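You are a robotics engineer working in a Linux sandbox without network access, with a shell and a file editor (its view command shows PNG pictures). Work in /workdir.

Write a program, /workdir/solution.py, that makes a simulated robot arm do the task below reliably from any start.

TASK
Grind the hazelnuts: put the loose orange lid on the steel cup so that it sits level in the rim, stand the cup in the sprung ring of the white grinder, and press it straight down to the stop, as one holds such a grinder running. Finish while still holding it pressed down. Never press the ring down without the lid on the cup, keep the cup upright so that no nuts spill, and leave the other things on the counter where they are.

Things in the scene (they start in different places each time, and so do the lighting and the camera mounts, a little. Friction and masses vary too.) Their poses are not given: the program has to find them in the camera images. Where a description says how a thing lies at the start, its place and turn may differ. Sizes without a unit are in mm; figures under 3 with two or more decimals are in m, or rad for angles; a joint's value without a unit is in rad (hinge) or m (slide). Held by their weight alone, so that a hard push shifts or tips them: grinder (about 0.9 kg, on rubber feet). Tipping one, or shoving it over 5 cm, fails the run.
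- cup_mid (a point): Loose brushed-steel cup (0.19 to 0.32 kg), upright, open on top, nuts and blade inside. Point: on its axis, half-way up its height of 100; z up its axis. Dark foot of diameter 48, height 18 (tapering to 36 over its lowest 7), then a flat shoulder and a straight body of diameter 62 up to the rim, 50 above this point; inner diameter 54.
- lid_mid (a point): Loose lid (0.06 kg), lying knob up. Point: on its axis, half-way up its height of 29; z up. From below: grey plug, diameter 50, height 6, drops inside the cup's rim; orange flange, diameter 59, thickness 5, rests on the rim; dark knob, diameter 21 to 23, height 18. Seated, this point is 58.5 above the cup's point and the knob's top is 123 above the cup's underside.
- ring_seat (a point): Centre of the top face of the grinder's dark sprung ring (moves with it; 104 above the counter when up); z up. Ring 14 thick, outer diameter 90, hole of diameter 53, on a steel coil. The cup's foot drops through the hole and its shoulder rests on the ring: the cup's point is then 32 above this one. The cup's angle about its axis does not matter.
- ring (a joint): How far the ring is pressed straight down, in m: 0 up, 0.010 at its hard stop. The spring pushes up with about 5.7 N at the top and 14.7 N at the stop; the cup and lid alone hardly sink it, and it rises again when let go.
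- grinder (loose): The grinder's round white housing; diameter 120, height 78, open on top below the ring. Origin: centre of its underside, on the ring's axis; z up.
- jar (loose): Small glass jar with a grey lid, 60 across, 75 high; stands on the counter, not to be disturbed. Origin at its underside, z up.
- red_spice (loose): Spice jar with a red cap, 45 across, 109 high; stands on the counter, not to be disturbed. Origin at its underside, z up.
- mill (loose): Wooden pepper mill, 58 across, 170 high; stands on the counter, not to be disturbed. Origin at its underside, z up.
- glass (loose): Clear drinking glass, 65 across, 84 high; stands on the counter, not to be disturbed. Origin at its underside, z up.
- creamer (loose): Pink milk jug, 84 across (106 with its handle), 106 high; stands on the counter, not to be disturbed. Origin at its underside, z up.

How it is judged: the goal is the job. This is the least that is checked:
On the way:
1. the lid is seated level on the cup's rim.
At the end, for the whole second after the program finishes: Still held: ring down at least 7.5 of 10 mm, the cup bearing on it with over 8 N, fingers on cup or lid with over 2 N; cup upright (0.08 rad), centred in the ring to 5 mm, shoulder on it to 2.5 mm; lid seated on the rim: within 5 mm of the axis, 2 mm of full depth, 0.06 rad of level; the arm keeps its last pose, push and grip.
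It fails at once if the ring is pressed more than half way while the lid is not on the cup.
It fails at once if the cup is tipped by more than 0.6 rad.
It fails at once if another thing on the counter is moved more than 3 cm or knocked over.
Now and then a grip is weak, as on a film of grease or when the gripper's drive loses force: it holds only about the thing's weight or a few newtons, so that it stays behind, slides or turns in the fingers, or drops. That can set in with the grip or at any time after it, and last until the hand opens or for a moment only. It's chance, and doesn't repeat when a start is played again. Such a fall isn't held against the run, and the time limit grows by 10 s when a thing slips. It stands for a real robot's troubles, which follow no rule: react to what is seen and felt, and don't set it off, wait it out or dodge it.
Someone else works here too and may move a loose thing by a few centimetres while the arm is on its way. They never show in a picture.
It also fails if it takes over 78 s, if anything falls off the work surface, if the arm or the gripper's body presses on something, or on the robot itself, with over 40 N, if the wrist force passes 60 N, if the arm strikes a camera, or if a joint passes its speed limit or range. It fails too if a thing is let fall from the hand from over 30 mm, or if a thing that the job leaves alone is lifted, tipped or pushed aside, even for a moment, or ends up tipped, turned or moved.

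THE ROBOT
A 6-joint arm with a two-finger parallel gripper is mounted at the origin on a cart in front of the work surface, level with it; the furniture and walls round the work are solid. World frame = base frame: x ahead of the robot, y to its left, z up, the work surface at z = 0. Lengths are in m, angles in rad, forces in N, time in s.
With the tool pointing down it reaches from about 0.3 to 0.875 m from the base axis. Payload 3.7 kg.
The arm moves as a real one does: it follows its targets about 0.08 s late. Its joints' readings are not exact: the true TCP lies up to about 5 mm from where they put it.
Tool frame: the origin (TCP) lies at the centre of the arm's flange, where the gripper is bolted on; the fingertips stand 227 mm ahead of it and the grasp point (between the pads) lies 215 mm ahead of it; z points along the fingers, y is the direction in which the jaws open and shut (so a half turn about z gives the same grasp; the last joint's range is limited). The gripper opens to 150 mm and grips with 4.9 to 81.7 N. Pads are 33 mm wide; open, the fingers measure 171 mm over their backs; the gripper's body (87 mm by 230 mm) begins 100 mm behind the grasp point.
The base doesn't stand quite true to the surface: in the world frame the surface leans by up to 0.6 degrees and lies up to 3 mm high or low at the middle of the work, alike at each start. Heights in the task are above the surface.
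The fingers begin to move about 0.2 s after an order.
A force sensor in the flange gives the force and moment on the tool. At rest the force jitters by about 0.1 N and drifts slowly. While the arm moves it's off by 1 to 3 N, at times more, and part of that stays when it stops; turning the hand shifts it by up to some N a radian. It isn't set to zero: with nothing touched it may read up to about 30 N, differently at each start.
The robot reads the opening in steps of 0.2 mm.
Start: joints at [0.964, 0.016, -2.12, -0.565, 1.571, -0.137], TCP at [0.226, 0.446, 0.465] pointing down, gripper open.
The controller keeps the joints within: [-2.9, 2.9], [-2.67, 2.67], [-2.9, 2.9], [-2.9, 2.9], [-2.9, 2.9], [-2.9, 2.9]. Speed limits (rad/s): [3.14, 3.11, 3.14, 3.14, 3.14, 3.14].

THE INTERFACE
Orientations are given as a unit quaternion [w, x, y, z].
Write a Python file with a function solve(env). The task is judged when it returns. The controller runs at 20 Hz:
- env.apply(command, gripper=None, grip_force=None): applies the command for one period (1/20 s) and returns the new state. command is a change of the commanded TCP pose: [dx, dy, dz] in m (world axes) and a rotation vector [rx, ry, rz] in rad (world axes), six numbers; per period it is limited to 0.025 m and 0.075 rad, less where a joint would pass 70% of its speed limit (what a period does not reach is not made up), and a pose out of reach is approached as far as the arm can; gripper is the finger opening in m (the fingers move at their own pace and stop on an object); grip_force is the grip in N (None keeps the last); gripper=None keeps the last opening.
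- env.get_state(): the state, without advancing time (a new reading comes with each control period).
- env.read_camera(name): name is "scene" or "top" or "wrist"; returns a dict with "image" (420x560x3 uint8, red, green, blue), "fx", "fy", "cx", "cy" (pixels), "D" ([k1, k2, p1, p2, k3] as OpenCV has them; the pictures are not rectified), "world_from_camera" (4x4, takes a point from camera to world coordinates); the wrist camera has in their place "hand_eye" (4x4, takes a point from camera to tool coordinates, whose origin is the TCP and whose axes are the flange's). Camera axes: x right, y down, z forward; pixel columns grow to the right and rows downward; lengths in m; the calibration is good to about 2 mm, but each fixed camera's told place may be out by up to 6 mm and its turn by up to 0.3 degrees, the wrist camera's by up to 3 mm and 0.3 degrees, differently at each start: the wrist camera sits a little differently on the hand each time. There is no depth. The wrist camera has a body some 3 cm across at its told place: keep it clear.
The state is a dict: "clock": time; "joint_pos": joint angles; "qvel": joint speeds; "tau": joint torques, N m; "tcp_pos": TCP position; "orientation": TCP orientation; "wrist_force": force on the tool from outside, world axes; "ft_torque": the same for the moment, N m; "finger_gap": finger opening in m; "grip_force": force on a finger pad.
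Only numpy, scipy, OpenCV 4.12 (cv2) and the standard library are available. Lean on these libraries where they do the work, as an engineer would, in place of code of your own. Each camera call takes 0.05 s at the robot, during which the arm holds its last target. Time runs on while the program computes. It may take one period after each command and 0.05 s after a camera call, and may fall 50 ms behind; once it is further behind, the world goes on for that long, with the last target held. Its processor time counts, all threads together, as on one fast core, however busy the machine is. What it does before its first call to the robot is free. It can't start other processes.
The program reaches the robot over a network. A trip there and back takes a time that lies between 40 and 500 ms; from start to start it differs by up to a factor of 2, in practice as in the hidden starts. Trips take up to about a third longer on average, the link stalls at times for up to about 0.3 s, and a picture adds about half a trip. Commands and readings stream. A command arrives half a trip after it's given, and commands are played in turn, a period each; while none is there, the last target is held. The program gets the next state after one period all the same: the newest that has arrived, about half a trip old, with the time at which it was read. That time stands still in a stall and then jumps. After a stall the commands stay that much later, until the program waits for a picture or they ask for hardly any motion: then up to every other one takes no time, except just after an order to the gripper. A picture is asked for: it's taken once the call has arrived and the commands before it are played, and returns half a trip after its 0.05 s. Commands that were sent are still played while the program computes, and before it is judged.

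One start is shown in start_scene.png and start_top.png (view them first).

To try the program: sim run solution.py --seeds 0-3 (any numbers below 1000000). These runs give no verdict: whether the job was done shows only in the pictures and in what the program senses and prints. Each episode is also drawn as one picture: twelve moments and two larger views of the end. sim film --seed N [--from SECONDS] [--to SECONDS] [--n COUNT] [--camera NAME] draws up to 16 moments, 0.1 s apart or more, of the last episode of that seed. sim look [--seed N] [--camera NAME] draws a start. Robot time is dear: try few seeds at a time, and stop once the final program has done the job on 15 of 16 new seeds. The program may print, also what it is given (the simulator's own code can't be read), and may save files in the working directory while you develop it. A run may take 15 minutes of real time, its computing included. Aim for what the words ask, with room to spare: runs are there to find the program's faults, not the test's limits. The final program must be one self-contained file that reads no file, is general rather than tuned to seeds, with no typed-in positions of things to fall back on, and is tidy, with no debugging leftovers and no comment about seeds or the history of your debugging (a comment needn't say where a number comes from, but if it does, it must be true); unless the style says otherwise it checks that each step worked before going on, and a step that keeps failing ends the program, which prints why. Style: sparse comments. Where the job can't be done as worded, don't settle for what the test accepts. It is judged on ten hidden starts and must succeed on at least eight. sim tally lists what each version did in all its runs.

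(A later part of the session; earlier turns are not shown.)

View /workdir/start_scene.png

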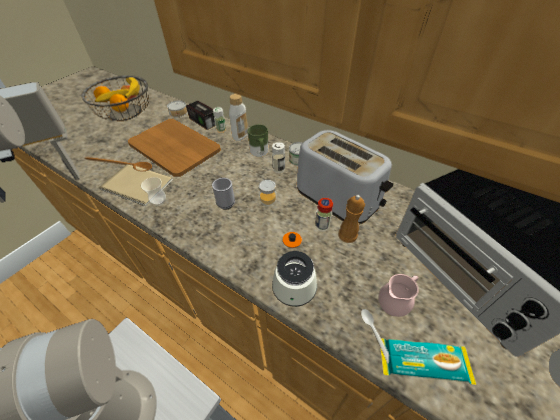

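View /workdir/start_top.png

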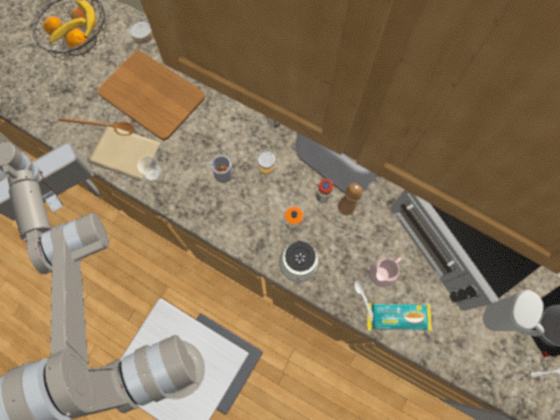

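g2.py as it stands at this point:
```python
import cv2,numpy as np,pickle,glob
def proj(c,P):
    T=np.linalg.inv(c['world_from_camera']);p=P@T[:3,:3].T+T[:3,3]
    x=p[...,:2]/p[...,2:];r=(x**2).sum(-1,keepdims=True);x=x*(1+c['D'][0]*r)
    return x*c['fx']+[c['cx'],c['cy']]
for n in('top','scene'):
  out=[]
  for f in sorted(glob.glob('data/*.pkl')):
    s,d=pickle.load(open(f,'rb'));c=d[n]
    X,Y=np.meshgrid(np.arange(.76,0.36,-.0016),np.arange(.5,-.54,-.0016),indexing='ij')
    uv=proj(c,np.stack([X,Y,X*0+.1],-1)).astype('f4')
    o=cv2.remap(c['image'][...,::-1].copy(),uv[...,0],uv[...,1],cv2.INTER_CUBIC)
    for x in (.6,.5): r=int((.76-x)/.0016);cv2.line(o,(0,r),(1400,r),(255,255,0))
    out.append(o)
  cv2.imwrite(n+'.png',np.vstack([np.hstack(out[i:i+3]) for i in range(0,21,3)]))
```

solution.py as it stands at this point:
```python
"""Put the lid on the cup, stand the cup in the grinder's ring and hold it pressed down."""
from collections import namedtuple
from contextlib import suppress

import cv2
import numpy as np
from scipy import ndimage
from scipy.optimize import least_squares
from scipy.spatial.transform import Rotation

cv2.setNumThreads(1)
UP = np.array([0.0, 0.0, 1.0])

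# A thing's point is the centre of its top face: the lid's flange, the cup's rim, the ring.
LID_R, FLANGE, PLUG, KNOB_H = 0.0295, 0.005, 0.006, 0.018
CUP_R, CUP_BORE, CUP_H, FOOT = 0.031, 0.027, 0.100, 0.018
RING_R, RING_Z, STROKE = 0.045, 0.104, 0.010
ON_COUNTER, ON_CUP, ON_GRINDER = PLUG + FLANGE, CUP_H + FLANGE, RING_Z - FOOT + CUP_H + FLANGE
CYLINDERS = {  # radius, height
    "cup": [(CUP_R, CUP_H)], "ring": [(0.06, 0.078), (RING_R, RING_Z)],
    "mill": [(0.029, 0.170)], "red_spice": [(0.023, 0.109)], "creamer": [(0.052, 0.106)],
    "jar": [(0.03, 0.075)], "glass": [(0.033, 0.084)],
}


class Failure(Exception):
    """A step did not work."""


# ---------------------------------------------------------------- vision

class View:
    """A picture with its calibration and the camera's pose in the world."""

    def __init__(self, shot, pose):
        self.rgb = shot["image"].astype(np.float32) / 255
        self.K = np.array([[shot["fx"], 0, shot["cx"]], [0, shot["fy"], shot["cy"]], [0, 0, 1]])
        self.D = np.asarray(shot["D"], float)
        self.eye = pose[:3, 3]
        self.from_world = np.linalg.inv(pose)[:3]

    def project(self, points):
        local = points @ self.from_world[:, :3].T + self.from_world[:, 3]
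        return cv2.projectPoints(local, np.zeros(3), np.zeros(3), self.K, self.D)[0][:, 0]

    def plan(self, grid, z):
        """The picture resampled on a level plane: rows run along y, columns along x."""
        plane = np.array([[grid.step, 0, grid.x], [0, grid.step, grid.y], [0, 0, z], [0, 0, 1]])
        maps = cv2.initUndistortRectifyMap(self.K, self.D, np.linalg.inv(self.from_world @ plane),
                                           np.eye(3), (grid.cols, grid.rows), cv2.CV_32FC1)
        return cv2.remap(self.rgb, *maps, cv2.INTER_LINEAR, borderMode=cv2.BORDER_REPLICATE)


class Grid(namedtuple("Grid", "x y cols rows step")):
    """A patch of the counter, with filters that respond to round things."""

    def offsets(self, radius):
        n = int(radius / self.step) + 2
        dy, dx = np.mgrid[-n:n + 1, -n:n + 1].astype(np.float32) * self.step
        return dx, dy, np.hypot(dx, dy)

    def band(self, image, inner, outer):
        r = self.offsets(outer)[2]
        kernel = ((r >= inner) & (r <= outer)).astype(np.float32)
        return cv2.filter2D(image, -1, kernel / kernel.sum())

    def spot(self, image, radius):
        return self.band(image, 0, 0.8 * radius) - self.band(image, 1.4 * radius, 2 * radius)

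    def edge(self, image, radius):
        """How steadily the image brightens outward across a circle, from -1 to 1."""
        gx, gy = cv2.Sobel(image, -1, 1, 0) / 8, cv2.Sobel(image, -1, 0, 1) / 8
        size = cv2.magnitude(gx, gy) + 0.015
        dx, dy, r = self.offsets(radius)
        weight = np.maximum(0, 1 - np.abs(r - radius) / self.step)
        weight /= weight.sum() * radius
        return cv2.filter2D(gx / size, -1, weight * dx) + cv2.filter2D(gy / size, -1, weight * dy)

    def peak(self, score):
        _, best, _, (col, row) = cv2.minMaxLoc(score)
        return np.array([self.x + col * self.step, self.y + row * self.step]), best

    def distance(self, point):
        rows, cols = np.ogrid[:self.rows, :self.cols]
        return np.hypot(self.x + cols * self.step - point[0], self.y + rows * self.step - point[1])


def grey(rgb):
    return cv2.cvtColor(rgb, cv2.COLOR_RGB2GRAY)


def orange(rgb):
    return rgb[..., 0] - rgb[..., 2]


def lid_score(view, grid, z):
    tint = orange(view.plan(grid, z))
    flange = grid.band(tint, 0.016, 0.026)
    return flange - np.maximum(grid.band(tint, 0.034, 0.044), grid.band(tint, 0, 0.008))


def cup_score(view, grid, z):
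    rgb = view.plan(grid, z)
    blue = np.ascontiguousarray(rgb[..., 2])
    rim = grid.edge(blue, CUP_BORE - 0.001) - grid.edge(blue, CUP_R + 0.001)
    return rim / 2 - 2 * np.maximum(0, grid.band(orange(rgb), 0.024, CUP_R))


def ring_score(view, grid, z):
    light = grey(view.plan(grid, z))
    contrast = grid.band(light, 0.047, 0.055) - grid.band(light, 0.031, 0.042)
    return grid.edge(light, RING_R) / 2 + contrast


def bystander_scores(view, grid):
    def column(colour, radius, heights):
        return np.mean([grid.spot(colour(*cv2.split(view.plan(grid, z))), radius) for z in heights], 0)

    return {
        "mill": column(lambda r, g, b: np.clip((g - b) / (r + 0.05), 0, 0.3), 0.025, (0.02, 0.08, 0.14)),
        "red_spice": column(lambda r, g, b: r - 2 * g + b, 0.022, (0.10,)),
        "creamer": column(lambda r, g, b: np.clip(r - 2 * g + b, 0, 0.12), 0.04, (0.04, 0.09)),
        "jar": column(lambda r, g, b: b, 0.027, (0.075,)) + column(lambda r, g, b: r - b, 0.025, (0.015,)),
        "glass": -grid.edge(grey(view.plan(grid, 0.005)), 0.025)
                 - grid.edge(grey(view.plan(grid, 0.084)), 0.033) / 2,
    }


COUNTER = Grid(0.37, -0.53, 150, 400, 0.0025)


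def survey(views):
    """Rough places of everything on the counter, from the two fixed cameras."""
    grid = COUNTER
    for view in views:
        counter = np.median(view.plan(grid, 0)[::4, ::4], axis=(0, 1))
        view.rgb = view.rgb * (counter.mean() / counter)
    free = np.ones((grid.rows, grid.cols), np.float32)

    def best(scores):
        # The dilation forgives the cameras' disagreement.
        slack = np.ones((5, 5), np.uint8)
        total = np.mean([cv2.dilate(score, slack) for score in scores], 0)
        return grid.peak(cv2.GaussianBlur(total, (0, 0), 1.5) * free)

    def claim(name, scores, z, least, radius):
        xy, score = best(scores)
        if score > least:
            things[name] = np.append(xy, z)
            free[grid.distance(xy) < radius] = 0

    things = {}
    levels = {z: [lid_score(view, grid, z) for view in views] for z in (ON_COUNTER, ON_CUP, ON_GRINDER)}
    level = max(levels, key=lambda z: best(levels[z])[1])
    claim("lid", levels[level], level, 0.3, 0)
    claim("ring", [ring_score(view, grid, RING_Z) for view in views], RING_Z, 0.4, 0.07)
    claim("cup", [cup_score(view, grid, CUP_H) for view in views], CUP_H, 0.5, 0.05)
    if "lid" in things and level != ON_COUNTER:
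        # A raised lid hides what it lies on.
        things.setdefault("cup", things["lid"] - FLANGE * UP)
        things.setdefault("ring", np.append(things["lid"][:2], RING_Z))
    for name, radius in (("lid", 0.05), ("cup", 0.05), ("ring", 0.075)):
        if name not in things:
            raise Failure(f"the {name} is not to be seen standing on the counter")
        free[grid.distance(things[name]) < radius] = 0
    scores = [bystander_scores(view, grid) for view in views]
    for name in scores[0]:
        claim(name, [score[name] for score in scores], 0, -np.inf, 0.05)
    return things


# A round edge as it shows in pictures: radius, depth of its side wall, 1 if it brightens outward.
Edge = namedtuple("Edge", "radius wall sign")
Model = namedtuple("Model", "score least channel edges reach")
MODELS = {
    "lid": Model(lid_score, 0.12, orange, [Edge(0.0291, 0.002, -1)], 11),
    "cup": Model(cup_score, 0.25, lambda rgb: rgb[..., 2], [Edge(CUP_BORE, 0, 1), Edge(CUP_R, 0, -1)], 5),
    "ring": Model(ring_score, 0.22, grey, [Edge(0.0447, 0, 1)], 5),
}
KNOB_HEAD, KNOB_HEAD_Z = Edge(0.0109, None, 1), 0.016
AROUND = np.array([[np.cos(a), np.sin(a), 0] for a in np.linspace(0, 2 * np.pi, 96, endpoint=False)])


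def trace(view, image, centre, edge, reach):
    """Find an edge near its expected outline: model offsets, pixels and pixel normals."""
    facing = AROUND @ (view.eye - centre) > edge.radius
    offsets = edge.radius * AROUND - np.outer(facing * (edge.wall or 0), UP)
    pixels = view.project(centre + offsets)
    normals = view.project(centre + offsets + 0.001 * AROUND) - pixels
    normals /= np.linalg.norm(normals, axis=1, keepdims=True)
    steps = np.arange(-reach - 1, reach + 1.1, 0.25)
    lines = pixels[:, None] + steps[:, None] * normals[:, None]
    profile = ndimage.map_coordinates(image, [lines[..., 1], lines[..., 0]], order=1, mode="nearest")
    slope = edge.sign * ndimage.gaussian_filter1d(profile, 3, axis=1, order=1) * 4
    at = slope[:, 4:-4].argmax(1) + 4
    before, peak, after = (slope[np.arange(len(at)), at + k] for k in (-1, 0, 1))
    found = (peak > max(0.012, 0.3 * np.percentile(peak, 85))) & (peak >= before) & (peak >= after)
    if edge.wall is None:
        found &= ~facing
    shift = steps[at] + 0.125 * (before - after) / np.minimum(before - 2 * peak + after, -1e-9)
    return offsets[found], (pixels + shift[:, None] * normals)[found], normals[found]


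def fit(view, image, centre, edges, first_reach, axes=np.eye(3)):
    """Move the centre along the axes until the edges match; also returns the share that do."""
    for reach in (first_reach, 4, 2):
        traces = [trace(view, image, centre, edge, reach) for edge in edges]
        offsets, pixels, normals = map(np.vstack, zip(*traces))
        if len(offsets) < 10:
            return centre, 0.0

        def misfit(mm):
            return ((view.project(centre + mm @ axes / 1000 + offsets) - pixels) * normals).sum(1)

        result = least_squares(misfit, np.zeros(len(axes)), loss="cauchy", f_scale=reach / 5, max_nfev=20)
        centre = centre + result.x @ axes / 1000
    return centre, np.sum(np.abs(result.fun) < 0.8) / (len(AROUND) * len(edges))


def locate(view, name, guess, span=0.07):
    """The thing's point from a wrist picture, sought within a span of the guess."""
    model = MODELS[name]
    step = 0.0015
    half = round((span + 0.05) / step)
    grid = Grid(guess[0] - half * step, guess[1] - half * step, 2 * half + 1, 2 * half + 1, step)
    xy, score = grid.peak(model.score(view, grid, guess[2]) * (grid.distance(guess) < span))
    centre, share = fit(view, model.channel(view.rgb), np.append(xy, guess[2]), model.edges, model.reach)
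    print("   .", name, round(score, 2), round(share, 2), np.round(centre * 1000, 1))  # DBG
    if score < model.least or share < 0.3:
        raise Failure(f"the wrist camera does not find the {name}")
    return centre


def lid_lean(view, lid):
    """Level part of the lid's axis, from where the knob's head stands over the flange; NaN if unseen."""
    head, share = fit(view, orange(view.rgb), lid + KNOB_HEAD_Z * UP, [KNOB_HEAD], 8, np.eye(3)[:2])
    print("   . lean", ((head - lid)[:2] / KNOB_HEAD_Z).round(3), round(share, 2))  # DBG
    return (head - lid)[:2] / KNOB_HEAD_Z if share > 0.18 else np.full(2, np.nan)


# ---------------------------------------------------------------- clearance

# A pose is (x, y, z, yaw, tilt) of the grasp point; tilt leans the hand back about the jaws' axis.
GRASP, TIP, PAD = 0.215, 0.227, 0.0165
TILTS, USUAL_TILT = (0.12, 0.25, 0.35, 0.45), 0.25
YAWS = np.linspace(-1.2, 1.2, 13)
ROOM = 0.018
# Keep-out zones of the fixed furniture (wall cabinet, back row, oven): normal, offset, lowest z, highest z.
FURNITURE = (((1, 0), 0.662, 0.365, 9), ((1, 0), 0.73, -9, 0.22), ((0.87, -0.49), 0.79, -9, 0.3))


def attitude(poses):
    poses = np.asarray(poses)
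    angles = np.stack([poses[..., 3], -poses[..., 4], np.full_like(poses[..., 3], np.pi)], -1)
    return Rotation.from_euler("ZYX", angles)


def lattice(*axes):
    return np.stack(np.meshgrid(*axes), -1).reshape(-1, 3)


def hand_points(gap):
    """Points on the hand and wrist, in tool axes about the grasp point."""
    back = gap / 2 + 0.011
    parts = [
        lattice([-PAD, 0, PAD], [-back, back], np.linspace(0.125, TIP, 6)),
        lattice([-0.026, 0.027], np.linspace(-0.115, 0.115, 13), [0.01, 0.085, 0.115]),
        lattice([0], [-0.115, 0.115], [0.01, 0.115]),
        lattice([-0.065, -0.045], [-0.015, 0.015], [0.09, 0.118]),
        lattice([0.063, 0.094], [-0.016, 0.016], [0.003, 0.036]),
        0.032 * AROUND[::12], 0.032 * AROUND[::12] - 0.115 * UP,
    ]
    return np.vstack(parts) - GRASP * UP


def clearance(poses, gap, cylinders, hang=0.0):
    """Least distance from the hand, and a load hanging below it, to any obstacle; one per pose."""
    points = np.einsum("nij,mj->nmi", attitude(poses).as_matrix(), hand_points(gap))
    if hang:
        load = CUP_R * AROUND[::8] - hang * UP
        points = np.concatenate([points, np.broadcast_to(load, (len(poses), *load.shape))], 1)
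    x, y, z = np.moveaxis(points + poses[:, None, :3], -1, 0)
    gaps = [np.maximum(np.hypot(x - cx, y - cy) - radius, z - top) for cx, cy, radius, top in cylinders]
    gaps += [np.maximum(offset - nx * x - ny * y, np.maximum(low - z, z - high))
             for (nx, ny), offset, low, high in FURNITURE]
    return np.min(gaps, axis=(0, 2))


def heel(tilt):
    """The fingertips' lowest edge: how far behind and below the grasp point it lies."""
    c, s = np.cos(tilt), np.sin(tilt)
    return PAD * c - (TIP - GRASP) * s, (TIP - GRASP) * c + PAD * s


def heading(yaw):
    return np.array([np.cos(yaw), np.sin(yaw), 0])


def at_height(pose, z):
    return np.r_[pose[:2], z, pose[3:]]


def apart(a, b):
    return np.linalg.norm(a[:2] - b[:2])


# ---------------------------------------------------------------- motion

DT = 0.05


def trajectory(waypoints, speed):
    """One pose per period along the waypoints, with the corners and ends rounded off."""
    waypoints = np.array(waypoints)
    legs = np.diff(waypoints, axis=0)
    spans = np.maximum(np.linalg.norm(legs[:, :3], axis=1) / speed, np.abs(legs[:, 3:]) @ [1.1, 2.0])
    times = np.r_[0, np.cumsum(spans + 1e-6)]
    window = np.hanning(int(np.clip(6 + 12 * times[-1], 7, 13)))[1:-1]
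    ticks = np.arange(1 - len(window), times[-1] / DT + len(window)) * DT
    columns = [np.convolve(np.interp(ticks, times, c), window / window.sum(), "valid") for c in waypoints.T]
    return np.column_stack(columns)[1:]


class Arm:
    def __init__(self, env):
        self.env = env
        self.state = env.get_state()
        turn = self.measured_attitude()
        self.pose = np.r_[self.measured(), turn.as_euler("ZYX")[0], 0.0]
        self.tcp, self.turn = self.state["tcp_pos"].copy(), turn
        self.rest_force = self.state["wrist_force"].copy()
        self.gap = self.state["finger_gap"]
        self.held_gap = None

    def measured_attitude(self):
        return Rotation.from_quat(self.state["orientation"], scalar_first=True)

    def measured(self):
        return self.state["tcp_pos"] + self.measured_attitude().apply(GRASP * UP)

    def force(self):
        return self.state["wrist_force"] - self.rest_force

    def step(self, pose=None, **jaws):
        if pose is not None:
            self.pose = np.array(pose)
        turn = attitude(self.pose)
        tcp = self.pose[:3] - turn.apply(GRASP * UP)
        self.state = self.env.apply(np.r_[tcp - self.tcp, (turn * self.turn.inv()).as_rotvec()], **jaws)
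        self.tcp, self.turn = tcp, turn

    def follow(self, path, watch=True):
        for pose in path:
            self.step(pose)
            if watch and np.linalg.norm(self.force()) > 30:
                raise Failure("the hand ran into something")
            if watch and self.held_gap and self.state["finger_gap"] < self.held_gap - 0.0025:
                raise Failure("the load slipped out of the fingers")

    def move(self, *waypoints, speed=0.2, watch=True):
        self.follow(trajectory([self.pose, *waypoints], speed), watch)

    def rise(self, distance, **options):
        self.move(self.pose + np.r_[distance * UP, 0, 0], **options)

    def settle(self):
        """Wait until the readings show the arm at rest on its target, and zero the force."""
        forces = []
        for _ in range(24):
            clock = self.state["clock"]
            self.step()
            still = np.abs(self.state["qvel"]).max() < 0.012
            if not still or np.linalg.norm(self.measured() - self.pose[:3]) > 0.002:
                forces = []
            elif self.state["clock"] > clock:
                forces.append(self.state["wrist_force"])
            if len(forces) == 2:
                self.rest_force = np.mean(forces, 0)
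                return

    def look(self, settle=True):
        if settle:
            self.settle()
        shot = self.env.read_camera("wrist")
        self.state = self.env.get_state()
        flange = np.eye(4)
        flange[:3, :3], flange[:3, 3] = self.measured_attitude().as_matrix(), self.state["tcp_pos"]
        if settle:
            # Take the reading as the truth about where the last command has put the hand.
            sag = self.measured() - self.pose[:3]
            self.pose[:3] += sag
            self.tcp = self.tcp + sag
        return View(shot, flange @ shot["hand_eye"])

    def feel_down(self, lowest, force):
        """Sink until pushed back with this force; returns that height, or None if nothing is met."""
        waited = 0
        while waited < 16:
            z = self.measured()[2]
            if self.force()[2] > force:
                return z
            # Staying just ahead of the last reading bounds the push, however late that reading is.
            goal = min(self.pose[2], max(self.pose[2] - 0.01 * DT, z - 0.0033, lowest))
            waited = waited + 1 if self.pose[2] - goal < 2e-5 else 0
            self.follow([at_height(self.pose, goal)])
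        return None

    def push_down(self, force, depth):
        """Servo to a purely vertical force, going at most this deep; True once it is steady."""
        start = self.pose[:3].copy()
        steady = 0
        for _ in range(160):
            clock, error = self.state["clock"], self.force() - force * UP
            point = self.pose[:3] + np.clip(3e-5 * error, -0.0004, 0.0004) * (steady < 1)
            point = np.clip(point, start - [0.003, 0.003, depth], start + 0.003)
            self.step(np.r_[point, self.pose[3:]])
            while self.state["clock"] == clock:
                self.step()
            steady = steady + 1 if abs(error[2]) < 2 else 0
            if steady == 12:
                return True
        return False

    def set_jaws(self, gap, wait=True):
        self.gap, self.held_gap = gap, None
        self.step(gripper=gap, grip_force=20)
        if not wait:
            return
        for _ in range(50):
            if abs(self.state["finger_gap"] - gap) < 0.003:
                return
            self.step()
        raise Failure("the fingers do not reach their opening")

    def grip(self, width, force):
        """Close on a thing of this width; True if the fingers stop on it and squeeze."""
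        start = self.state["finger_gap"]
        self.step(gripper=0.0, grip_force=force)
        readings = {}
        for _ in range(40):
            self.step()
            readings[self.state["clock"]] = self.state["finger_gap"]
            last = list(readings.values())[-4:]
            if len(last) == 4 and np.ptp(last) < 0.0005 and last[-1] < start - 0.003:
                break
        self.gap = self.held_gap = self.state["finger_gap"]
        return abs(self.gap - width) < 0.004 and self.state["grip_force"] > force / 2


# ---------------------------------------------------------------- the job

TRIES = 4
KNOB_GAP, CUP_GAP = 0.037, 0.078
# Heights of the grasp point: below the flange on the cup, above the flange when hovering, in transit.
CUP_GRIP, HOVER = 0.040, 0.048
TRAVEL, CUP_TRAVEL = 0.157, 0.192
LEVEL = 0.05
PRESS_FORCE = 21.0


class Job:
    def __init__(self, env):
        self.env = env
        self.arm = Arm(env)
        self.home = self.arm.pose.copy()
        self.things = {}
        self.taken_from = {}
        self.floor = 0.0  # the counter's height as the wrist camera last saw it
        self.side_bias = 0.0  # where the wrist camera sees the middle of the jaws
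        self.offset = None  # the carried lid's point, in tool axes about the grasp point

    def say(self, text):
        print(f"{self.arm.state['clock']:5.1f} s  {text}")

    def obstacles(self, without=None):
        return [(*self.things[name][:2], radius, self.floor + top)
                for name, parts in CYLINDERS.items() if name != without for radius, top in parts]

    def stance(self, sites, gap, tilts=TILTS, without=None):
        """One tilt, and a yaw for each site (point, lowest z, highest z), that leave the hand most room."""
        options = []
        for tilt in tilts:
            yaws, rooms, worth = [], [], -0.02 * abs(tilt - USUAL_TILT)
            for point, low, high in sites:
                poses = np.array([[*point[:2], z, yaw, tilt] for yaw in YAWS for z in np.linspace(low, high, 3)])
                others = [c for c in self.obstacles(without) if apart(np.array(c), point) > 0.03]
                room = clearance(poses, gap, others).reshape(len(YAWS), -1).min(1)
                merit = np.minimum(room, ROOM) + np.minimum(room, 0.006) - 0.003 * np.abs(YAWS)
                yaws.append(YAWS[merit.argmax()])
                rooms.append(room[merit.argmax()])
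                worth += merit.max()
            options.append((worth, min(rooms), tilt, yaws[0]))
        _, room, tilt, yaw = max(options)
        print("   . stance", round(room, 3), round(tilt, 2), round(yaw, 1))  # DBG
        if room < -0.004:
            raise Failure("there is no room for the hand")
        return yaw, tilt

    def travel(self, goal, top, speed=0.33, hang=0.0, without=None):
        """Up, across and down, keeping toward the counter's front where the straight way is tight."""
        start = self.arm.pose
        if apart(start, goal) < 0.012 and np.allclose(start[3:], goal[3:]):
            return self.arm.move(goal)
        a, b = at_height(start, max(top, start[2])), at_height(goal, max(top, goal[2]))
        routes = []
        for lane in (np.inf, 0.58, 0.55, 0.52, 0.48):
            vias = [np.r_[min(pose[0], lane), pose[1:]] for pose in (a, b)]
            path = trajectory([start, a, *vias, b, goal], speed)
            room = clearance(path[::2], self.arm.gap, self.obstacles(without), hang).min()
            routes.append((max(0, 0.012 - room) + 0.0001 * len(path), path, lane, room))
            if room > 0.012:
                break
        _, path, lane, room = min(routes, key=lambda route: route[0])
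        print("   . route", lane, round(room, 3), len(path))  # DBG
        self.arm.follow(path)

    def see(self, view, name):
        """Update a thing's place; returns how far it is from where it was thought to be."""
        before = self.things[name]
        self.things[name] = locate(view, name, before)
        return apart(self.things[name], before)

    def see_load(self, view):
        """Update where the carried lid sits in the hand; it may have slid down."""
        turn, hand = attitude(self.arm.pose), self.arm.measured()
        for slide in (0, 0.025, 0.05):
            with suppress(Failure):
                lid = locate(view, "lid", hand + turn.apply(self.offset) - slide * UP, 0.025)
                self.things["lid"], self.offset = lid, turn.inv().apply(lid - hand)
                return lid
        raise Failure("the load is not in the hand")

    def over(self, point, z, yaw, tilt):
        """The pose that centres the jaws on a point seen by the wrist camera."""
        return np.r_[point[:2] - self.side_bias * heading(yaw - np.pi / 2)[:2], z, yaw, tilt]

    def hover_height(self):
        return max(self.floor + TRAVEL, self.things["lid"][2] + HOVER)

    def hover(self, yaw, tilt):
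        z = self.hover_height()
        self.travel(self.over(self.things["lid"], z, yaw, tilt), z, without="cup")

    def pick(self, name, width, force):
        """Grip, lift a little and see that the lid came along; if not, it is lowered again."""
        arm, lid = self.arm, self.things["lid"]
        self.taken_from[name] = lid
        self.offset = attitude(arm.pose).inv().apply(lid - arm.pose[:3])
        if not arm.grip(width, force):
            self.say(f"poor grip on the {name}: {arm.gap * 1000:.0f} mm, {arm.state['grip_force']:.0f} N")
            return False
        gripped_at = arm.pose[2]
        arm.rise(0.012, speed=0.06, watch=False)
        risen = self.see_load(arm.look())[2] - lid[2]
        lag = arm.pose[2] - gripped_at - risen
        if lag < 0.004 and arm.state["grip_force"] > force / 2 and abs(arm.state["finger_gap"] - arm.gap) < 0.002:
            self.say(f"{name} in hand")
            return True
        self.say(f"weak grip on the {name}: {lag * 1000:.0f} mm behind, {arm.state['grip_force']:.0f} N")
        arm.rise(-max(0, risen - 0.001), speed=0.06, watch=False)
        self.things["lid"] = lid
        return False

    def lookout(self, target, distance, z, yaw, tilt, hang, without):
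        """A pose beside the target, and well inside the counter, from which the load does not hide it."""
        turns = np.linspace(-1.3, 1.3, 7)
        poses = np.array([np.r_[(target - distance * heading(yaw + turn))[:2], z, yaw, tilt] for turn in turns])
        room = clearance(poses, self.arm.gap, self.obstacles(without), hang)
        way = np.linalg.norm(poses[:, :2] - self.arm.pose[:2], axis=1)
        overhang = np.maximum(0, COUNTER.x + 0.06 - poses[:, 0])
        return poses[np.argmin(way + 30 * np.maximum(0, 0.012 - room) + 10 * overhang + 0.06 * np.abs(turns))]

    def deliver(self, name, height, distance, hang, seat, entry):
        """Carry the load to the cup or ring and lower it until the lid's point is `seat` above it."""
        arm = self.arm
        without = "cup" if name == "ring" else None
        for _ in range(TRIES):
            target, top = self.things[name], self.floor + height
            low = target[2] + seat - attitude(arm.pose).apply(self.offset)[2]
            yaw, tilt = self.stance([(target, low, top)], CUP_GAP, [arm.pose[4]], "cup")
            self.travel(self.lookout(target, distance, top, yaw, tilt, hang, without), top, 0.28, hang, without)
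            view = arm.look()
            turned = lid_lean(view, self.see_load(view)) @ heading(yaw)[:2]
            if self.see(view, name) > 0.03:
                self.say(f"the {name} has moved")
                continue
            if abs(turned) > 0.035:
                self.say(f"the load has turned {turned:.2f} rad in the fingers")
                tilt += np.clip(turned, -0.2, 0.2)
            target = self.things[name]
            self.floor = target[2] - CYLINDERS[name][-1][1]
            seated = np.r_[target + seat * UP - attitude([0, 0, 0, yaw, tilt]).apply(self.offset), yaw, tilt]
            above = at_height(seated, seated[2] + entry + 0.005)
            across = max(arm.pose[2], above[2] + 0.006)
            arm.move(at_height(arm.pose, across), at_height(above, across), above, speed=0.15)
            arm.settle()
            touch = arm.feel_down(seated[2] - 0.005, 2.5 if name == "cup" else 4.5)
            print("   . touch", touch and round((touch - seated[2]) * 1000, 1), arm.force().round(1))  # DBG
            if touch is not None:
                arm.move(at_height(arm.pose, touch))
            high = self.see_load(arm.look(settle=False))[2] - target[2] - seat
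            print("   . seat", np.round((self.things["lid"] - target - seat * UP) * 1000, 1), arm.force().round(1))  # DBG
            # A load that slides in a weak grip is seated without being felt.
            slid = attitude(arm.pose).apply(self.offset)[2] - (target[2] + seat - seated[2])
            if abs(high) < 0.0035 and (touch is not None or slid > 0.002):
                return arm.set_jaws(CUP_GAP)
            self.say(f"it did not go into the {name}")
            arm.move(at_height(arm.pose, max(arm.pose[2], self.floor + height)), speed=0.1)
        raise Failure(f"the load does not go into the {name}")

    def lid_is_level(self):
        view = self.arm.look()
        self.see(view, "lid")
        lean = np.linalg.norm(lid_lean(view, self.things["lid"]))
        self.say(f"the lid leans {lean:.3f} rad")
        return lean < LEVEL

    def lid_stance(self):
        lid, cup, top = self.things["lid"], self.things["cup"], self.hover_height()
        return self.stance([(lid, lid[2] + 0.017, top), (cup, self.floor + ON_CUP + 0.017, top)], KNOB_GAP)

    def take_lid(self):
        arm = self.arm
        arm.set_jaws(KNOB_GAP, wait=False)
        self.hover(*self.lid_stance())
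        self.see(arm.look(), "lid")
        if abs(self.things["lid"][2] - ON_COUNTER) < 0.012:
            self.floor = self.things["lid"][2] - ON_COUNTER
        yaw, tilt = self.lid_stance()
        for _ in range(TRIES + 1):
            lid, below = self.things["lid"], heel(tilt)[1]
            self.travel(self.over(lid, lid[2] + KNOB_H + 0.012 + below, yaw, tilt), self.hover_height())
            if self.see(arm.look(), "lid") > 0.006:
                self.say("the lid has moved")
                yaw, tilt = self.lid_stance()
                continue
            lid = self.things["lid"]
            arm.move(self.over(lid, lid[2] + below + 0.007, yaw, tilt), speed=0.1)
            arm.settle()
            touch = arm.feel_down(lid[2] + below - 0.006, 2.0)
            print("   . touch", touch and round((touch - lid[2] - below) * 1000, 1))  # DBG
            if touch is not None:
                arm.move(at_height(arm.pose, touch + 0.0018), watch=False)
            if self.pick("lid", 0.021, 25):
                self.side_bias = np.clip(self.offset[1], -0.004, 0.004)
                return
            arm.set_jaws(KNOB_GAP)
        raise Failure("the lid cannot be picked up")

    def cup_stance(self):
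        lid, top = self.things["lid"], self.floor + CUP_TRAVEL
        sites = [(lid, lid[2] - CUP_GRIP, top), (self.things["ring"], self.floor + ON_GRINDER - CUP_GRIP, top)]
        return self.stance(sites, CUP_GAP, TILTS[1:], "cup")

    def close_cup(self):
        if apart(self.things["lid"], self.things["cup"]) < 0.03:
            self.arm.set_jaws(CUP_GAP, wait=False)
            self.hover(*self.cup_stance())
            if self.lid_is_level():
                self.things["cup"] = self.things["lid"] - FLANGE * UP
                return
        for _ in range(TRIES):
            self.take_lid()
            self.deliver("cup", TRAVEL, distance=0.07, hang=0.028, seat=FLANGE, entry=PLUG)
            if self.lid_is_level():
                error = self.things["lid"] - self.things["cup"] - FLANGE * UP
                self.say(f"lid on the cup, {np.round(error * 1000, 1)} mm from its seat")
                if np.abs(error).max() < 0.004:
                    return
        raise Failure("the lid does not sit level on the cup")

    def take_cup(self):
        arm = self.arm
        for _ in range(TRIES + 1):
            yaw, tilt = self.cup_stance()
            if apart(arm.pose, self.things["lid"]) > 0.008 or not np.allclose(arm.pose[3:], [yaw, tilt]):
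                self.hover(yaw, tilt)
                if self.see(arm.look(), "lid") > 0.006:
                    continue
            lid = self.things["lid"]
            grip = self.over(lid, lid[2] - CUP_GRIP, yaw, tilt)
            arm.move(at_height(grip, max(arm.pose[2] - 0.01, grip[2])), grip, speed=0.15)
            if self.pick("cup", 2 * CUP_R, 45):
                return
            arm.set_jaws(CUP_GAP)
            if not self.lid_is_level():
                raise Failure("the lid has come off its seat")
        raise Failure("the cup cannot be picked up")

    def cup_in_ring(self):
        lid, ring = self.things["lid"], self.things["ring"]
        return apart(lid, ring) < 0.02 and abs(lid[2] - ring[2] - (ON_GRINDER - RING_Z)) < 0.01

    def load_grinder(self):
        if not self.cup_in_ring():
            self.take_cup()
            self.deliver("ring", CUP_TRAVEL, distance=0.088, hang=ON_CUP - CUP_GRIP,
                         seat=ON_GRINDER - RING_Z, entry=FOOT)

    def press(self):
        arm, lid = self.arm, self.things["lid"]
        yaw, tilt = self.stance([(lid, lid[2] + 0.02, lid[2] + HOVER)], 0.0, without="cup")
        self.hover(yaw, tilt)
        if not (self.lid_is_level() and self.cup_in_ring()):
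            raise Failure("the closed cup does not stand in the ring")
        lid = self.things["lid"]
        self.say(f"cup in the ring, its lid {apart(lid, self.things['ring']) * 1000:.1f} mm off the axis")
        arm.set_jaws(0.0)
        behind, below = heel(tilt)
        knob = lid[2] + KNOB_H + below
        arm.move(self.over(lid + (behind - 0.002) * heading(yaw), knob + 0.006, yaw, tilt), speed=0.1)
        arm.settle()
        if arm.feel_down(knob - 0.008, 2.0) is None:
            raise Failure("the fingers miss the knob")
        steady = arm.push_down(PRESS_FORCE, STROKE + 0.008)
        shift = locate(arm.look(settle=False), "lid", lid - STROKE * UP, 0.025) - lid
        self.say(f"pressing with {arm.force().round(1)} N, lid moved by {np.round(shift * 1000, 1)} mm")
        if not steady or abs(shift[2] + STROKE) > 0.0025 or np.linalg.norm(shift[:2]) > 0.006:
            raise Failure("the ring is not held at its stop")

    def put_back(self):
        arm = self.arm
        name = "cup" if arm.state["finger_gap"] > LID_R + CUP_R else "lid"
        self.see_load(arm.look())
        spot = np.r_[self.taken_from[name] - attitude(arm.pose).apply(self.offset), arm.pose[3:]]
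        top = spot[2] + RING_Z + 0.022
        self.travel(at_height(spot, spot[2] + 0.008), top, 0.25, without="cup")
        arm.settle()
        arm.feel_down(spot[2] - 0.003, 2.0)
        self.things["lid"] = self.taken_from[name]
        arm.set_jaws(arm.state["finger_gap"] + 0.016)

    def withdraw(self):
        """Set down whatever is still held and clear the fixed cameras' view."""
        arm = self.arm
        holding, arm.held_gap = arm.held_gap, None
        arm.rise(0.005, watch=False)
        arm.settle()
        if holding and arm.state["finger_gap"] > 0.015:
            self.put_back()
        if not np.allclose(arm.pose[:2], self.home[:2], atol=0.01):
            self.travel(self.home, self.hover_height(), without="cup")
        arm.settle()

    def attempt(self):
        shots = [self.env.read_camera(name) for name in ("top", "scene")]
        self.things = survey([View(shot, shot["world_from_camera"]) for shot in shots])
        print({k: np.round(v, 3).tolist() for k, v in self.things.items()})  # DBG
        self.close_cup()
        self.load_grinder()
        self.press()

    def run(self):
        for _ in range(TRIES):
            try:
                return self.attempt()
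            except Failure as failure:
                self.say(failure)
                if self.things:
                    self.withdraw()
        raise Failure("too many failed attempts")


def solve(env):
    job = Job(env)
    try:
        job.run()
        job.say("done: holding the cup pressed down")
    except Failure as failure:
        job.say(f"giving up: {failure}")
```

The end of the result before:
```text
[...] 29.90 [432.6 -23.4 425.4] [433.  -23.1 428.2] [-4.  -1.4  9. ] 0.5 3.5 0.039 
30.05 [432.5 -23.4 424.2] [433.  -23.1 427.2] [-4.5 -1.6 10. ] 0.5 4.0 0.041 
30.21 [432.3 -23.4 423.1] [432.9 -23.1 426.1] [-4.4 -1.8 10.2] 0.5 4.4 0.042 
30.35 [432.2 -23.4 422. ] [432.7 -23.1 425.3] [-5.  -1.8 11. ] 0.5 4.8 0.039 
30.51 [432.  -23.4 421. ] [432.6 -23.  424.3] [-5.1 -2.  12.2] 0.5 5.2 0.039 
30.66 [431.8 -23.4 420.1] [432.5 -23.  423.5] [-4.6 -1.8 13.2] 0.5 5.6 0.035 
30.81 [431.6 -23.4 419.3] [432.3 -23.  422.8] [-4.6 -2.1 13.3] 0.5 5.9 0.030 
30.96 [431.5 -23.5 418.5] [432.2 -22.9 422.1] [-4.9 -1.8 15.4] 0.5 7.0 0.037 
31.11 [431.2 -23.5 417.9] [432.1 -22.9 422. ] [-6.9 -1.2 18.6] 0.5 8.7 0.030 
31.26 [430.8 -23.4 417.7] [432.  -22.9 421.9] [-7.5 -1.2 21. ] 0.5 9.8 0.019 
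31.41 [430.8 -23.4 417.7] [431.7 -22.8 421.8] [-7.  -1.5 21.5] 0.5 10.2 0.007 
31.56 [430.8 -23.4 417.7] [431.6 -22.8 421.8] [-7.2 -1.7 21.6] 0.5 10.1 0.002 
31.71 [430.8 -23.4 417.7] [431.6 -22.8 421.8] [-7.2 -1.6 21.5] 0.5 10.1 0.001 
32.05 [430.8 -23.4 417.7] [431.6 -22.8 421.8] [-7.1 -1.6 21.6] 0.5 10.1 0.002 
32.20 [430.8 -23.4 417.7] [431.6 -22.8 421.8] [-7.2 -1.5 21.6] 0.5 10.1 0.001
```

```bash
cd /workdir; cat > k.py <<'E'
import pickle,glob,numpy as np
from scipy.spatial.transform import Rotation as R
S=[s for f in glob.glob('logs/223*.pkl') for s,_,_ in pickle.load(open(f,'rb'))[0]]
q=np.array([s['joint_pos'] for s in S]);p=np.array([s['tcp_pos'] for s in S]);z=R.from_quat([s['orientation'] for s in S],scalar_first=True).apply([0,0,1])
print(q.min(0),q.max(0))
r=np.c_[np.cos(q[:,0]),np.sin(q[:,0]),0*q[:,0]];t=np.c_[-r[:,1],r[:,0],r[:,2]];u=r*0+[0,0,1]
d=lambda a:r*np.sin(a)[:,None]+u*np.cos(a)[:,None]
A=np.stack([u,t,d(q[:,1]),d(q[:,1]-q[:,2]),d(q[:,1]-q[:,2]+q[:,3]),z],-1).reshape(-1,6)
x,res,_,_=np.linalg.lstsq(A,p.ravel(),rcond=None);print(x,np.sqrt(res/len(A)))
i=q[:,2].argmin();print(q[i],p[i],p[i]-x[5]*z[i]-x[4]*d(q[:,1]-q[:,2]+q[:,3])[i])
E
python3 k.py; sim film --seed 27 --from 5 --to 9 --n 2 --camera top;  sim film --seed 27 --from 6 --to 7 --n 2 --camera scene
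```

```text
[-0.62679811 -0.2390047  -2.73378872 -2.17592667  1.41985922 -1.41751872] [ 0.96419935  0.89490523 -1.98897293 -0.56427182  1.91980921  0.4247927 ]
[0.27463 0.06821 0.41561 0.32682 0.2126  0.04986] [8.82247057e-17]
[-0.39253294  0.19480708 -2.73378872 -1.59011763  1.6644954  -0.37916282] [ 0.36775562 -0.07338388  0.36358436] [0.164258   0.00581897 0.36294429]
picture: /workdir/pics/part_0_27.png
picture: /workdir/pics/part_1_27.png
```

```bash
cd /workdir; python3 - <<'E'
s=open('solution.py').read()
def rep(a,b):
    global s
    assert s.count(a)==1,(a,s.count(a))
    s=s.replace(a,b)
rep('''def clearance(poses, gap, cylinders, hang=0.0):
    """Least distance from the hand, and a load hanging below it, to any obstacle; one per pose."""
    points = np.einsum("nij,mj->nmi", attitude(poses).as_matrix(), hand_points(gap))
    if hang:
        load = CUP_R * AROUND[::8] - hang * UP
        points = np.concatenate([points, np.broadcast_to(load, (len(poses), *load.shape))], 1)
    x, y, z = np.moveaxis(points + poses[:, None, :3], -1, 0)
''','''def fourth_joint(poses):
    """Where the arm's fourth joint stands for each pose, and its axis."""
    fingers = attitude(poses).apply(UP)
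    wrist = poses[:, :3] - (GRASP + WRIST) * fingers
    swing = np.arctan2(wrist[:, 1], wrist[:, 0]) - np.arcsin(ARM_OFFSET / np.hypot(*wrist[:, :2].T))
    axis = np.column_stack([-np.sin(swing), np.cos(swing), 0 * swing])
    link = np.cross(fingers, axis)
    return wrist - WRIST_LINK * link / np.linalg.norm(link, axis=1, keepdims=True), axis


def clearance(poses, gap, cylinders, hang=0.0):
    """Least distance from the hand, its load and the wrist to any obstacle; one per pose."""
    joint, axis = fourth_joint(poses)
    parts = [np.einsum("nij,mj->nmi", attitude(poses).as_matrix(), hand_points(gap)) + poses[:, None, :3],
             joint[:, None] + np.linspace(-0.14, 0.04, 5)[:, None] * axis[:, None] - 0.05 * UP]
    if hang:
        parts.append(poses[:, None, :3] + CUP_R * AROUND[::8] - hang * UP)
    x, y, z = np.moveaxis(np.concatenate(parts, 1), -1, 0)
''')
rep('''    return np.min(gaps, axis=(0, 2))
''','''    reach = np.cross(joint, axis)[:, 2]
    unfolded = np.hypot(reach, np.maximum(0, joint[:, 2] - SHOULDER_Z)) - TIGHTEST_FOLD
    return np.minimum(np.min(gaps, axis=(0, 2)), unfolded)
''')
rep('''TILTS, USUAL_TILT = (0.12, 0.25, 0.35, 0.45), 0.25
''','''SHOULDER_Z, ARM_OFFSET, WRIST_LINK, WRIST = 0.275, 0.068, 0.213, 0.05
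TIGHTEST_FOLD = 0.145
TILTS = (0.0, 0.12, 0.25, 0.35, 0.45)
''')
rep('''def stance(self, sites, gap, tilts=TILTS, without=None):''','''def stance(self, sites, gap, tilts=TILTS, liked=0.25, without=None):''')
rep("abs(tilt - USUAL_TILT)","abs(tilt - liked)")
rep('[arm.pose[4]], "cup")','[arm.pose[4]], without="cup")')
rep('TILTS[1:], "cup")','TILTS[1:], without="cup")')
rep('(cup, self.floor + ON_CUP + 0.017, top)], KNOB_GAP)','(cup, self.floor + ON_CUP + 0.017, top)]\n        return self.stance(sites, KNOB_GAP, TILTS[1:])')
rep('return self.stance([(lid, lid[2] + 0.017, top)','sites = [(lid, lid[2] + 0.017, top)')
rep('''0.0, without="cup")
        self.hover(yaw, tilt)''','''0.0, liked=0.0, without="cup")
        self.hover(yaw, tilt)''')
rep("abs(high) < 0.0035 and","-0.006 < high < 0.003 and")
rep("seated[2] - 0.005, 2.5","seated[2] - 0.007, 2.5")
rep("if np.abs(error).max() < 0.004:","if np.linalg.norm(error[:2]) < 0.004 and -0.006 < error[2] < 0.003:")
rep("Model(lid_score, 0.12","Model(lid_score, 0.09")
open('solution.py','w').write(s)
E
cat > t5.py <<'E'
import solution as S,numpy as np,pickle,glob,io,contextlib,time
from solution import *
class Env:
    def get_state(s): return pickle.load(open('data/'+sorted(__import__('os').listdir('data'))[0],'rb'))[0]
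for f in sorted(glob.glob('data/*.pkl')):
    s,d=pickle.load(open(f,'rb'));j=Job(Env())
    j.things=survey([View(d[n],d[n]['world_from_camera']) for n in('top','scene')])
    b=io.StringIO()
    with contextlib.redirect_stdout(b):
        j.lid_stance();j.things['lid0']=j.things['lid'];j.things['lid']=j.things['cup']+.005*UP;j.cup_stance()
        r=j.things['ring'];j.stance([(r,.211,.239)],0,liked=0,without='cup')
    print(*[j.things[k][:2].round(2) for k in('lid0','cup','ring')],b.getvalue().replace('\n','').replace('. stance','|'))
print('extremes')
for lid,cup,ring in(((.40,0),(.65,.2),(.5,-.2)),((.65,.25),(.40,0),(.61,-.1)),((.5,.2),(.65,0),(.42,0))):
    j.things.update(lid=np.r_[lid,.011],cup=np.r_[cup,.1],ring=np.r_[ring,.104]);j.things['mill']=np.array([.69,-.2,0]);j.things['red_spice']=j.things['jar']=np.array([.7,-.12,0])
    for fn in(j.lid_stance,lambda:(j.things.update(lid=j.things['cup']+.005*UP),j.cup_stance()),lambda:j.stance([(j.things['ring'],.211,.239)],0,liked=0,without='cup')):
        try: fn()
        except Failure as e: print(e)
E
python3 t5.py
```

```text
[0.6  0.06] [ 0.57 -0.34] [0.57 0.22]    | 0.018 0.35 0.2   | 0.018 0.25 0.0   | 0.04 0.25 0.0
[0.52 0.02] [0.55 0.22] [ 0.46 -0.12]    | 0.021 0.25 -0.6   | 0.063 0.25 0.0   | 0.106 0.0 0.0
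[0.47 0.35] [ 0.44 -0.29] [ 0.5  -0.05]    | 0.048 0.25 0.0   | 0.067 0.25 0.0   | 0.07 0.0 0.0
[0.6  0.03] [0.5  0.32] [ 0.55 -0.14]    | 0.018 0.35 -0.2   | 0.046 0.25 0.0   | 0.02 0.0 -0.6
[ 0.62 -0.06] [0.5  0.18] [ 0.48 -0.14]    | 0.018 0.35 0.0   | 0.071 0.25 0.0   | 0.093 0.0 0.0
[ 0.6  -0.08] [ 0.43 -0.13] [0.46 0.26]    | 0.02 0.25 0.0   | 0.025 0.25 0.0   | 0.103 0.0 0.0
[ 0.55 -0.04] [0.42 0.29] [ 0.52 -0.16]    | 0.021 0.25 -0.4   | 0.063 0.25 0.0   | 0.051 0.0 0.0
[0.51 0.17] [ 0.62 -0.11] [ 0.54 -0.01]    | 0.035 0.45 0.0   | 0.02 0.45 -0.4   | 0.026 0.0 0.0
[0.48 0.25] [ 0.44 -0.16] [ 0.56 -0.01]    | 0.048 0.25 0.0   | 0.045 0.25 0.0   | 0.028 0.12 0.0
[ 0.49 -0.05] [ 0.55 -0.19] [0.49 0.25]    | 0.033 0.25 0.0   | 0.056 0.25 0.0   | 0.076 0.0 0.0
[0.61 0.14] [ 0.57 -0.29] [ 0.55 -0.05]    | 0.028 0.35 0.0   | 0.021 0.25 0.0   | 0.02 0.0 -0.6
[0.44 0.19] [ 0.6  -0.32] [0.53 0.04]    | 0.033 0.35 0.0   | 0.019 0.35 0.2   | 0.041 0.0 0.0
[0.47 0.15] [ 0.57 -0.11] [ 0.57 -0.24]    | 0.045 0.25 0.0   | 0.028 0.25 0.0   | 0.018 0.12 0.0
[0.54 0.15] [0.55 0.03] [ 0.5  -0.22]    | 0.025 0.25 0.0   | 0.065 0.25 0.0   | 0.07 0.0 0.0
[ 0.52 -0.18] [0.43 0.24] [0.58 0.07]    | 0.062 0.25 0.0   | 0.033 0.25 0.0   | 0.033 0.25 0.0
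[ 0.61 -0.26] [0.44 0.3 ] [ 0.45 -0.04]    | 0.02 0.35 -0.4   | 0.047 0.25 0.0   | 0.118 0.0 0.0
[ 0.59 -0.16] [0.53 0.2 ] [ 0.46 -0.22]    | 0.018 0.25 0.0   | 0.071 0.25 0.0   | 0.106 0.0 0.0
[ 0.48 -0.14] [0.62 0.32] [ 0.48 -0.03]    | 0.018 0.35 0.2   | 0.02 0.35 0.0   | 0.091 0.0 0.0
[ 0.58 -0.05] [ 0.55 -0.17] [0.55 0.29]    | 0.018 0.25 0.0   | 0.06 0.25 0.0   | 0.02 0.0 -0.6
[ 0.46 -0.11] [ 0.58 -0.29] [0.54 0.33]    | 0.021 0.25 0.0   | 0.016 0.25 0.8   | 0.026 0.0 0.0
[ 0.41 -0.13] [0.49 0.21] [ 0.48 -0.01]    | 0.024 0.25 0.4   | 0.061 0.25 0.0   | 0.088 0.0 0.0
extremes
   . stance 0.006 0.45 -1.2
   . stance 0.005 0.45 0.0
   . stance 0.068 0.0 0.0
   . stance 0.006 0.45 0.0
   . stance 0.018 0.35 1.2
   . stance 0.025 0.35 0.0
   . stance 0.006 0.45 0.0
   . stance 0.005 0.45 0.0
   . stance 0.14 0.0 0.0
```

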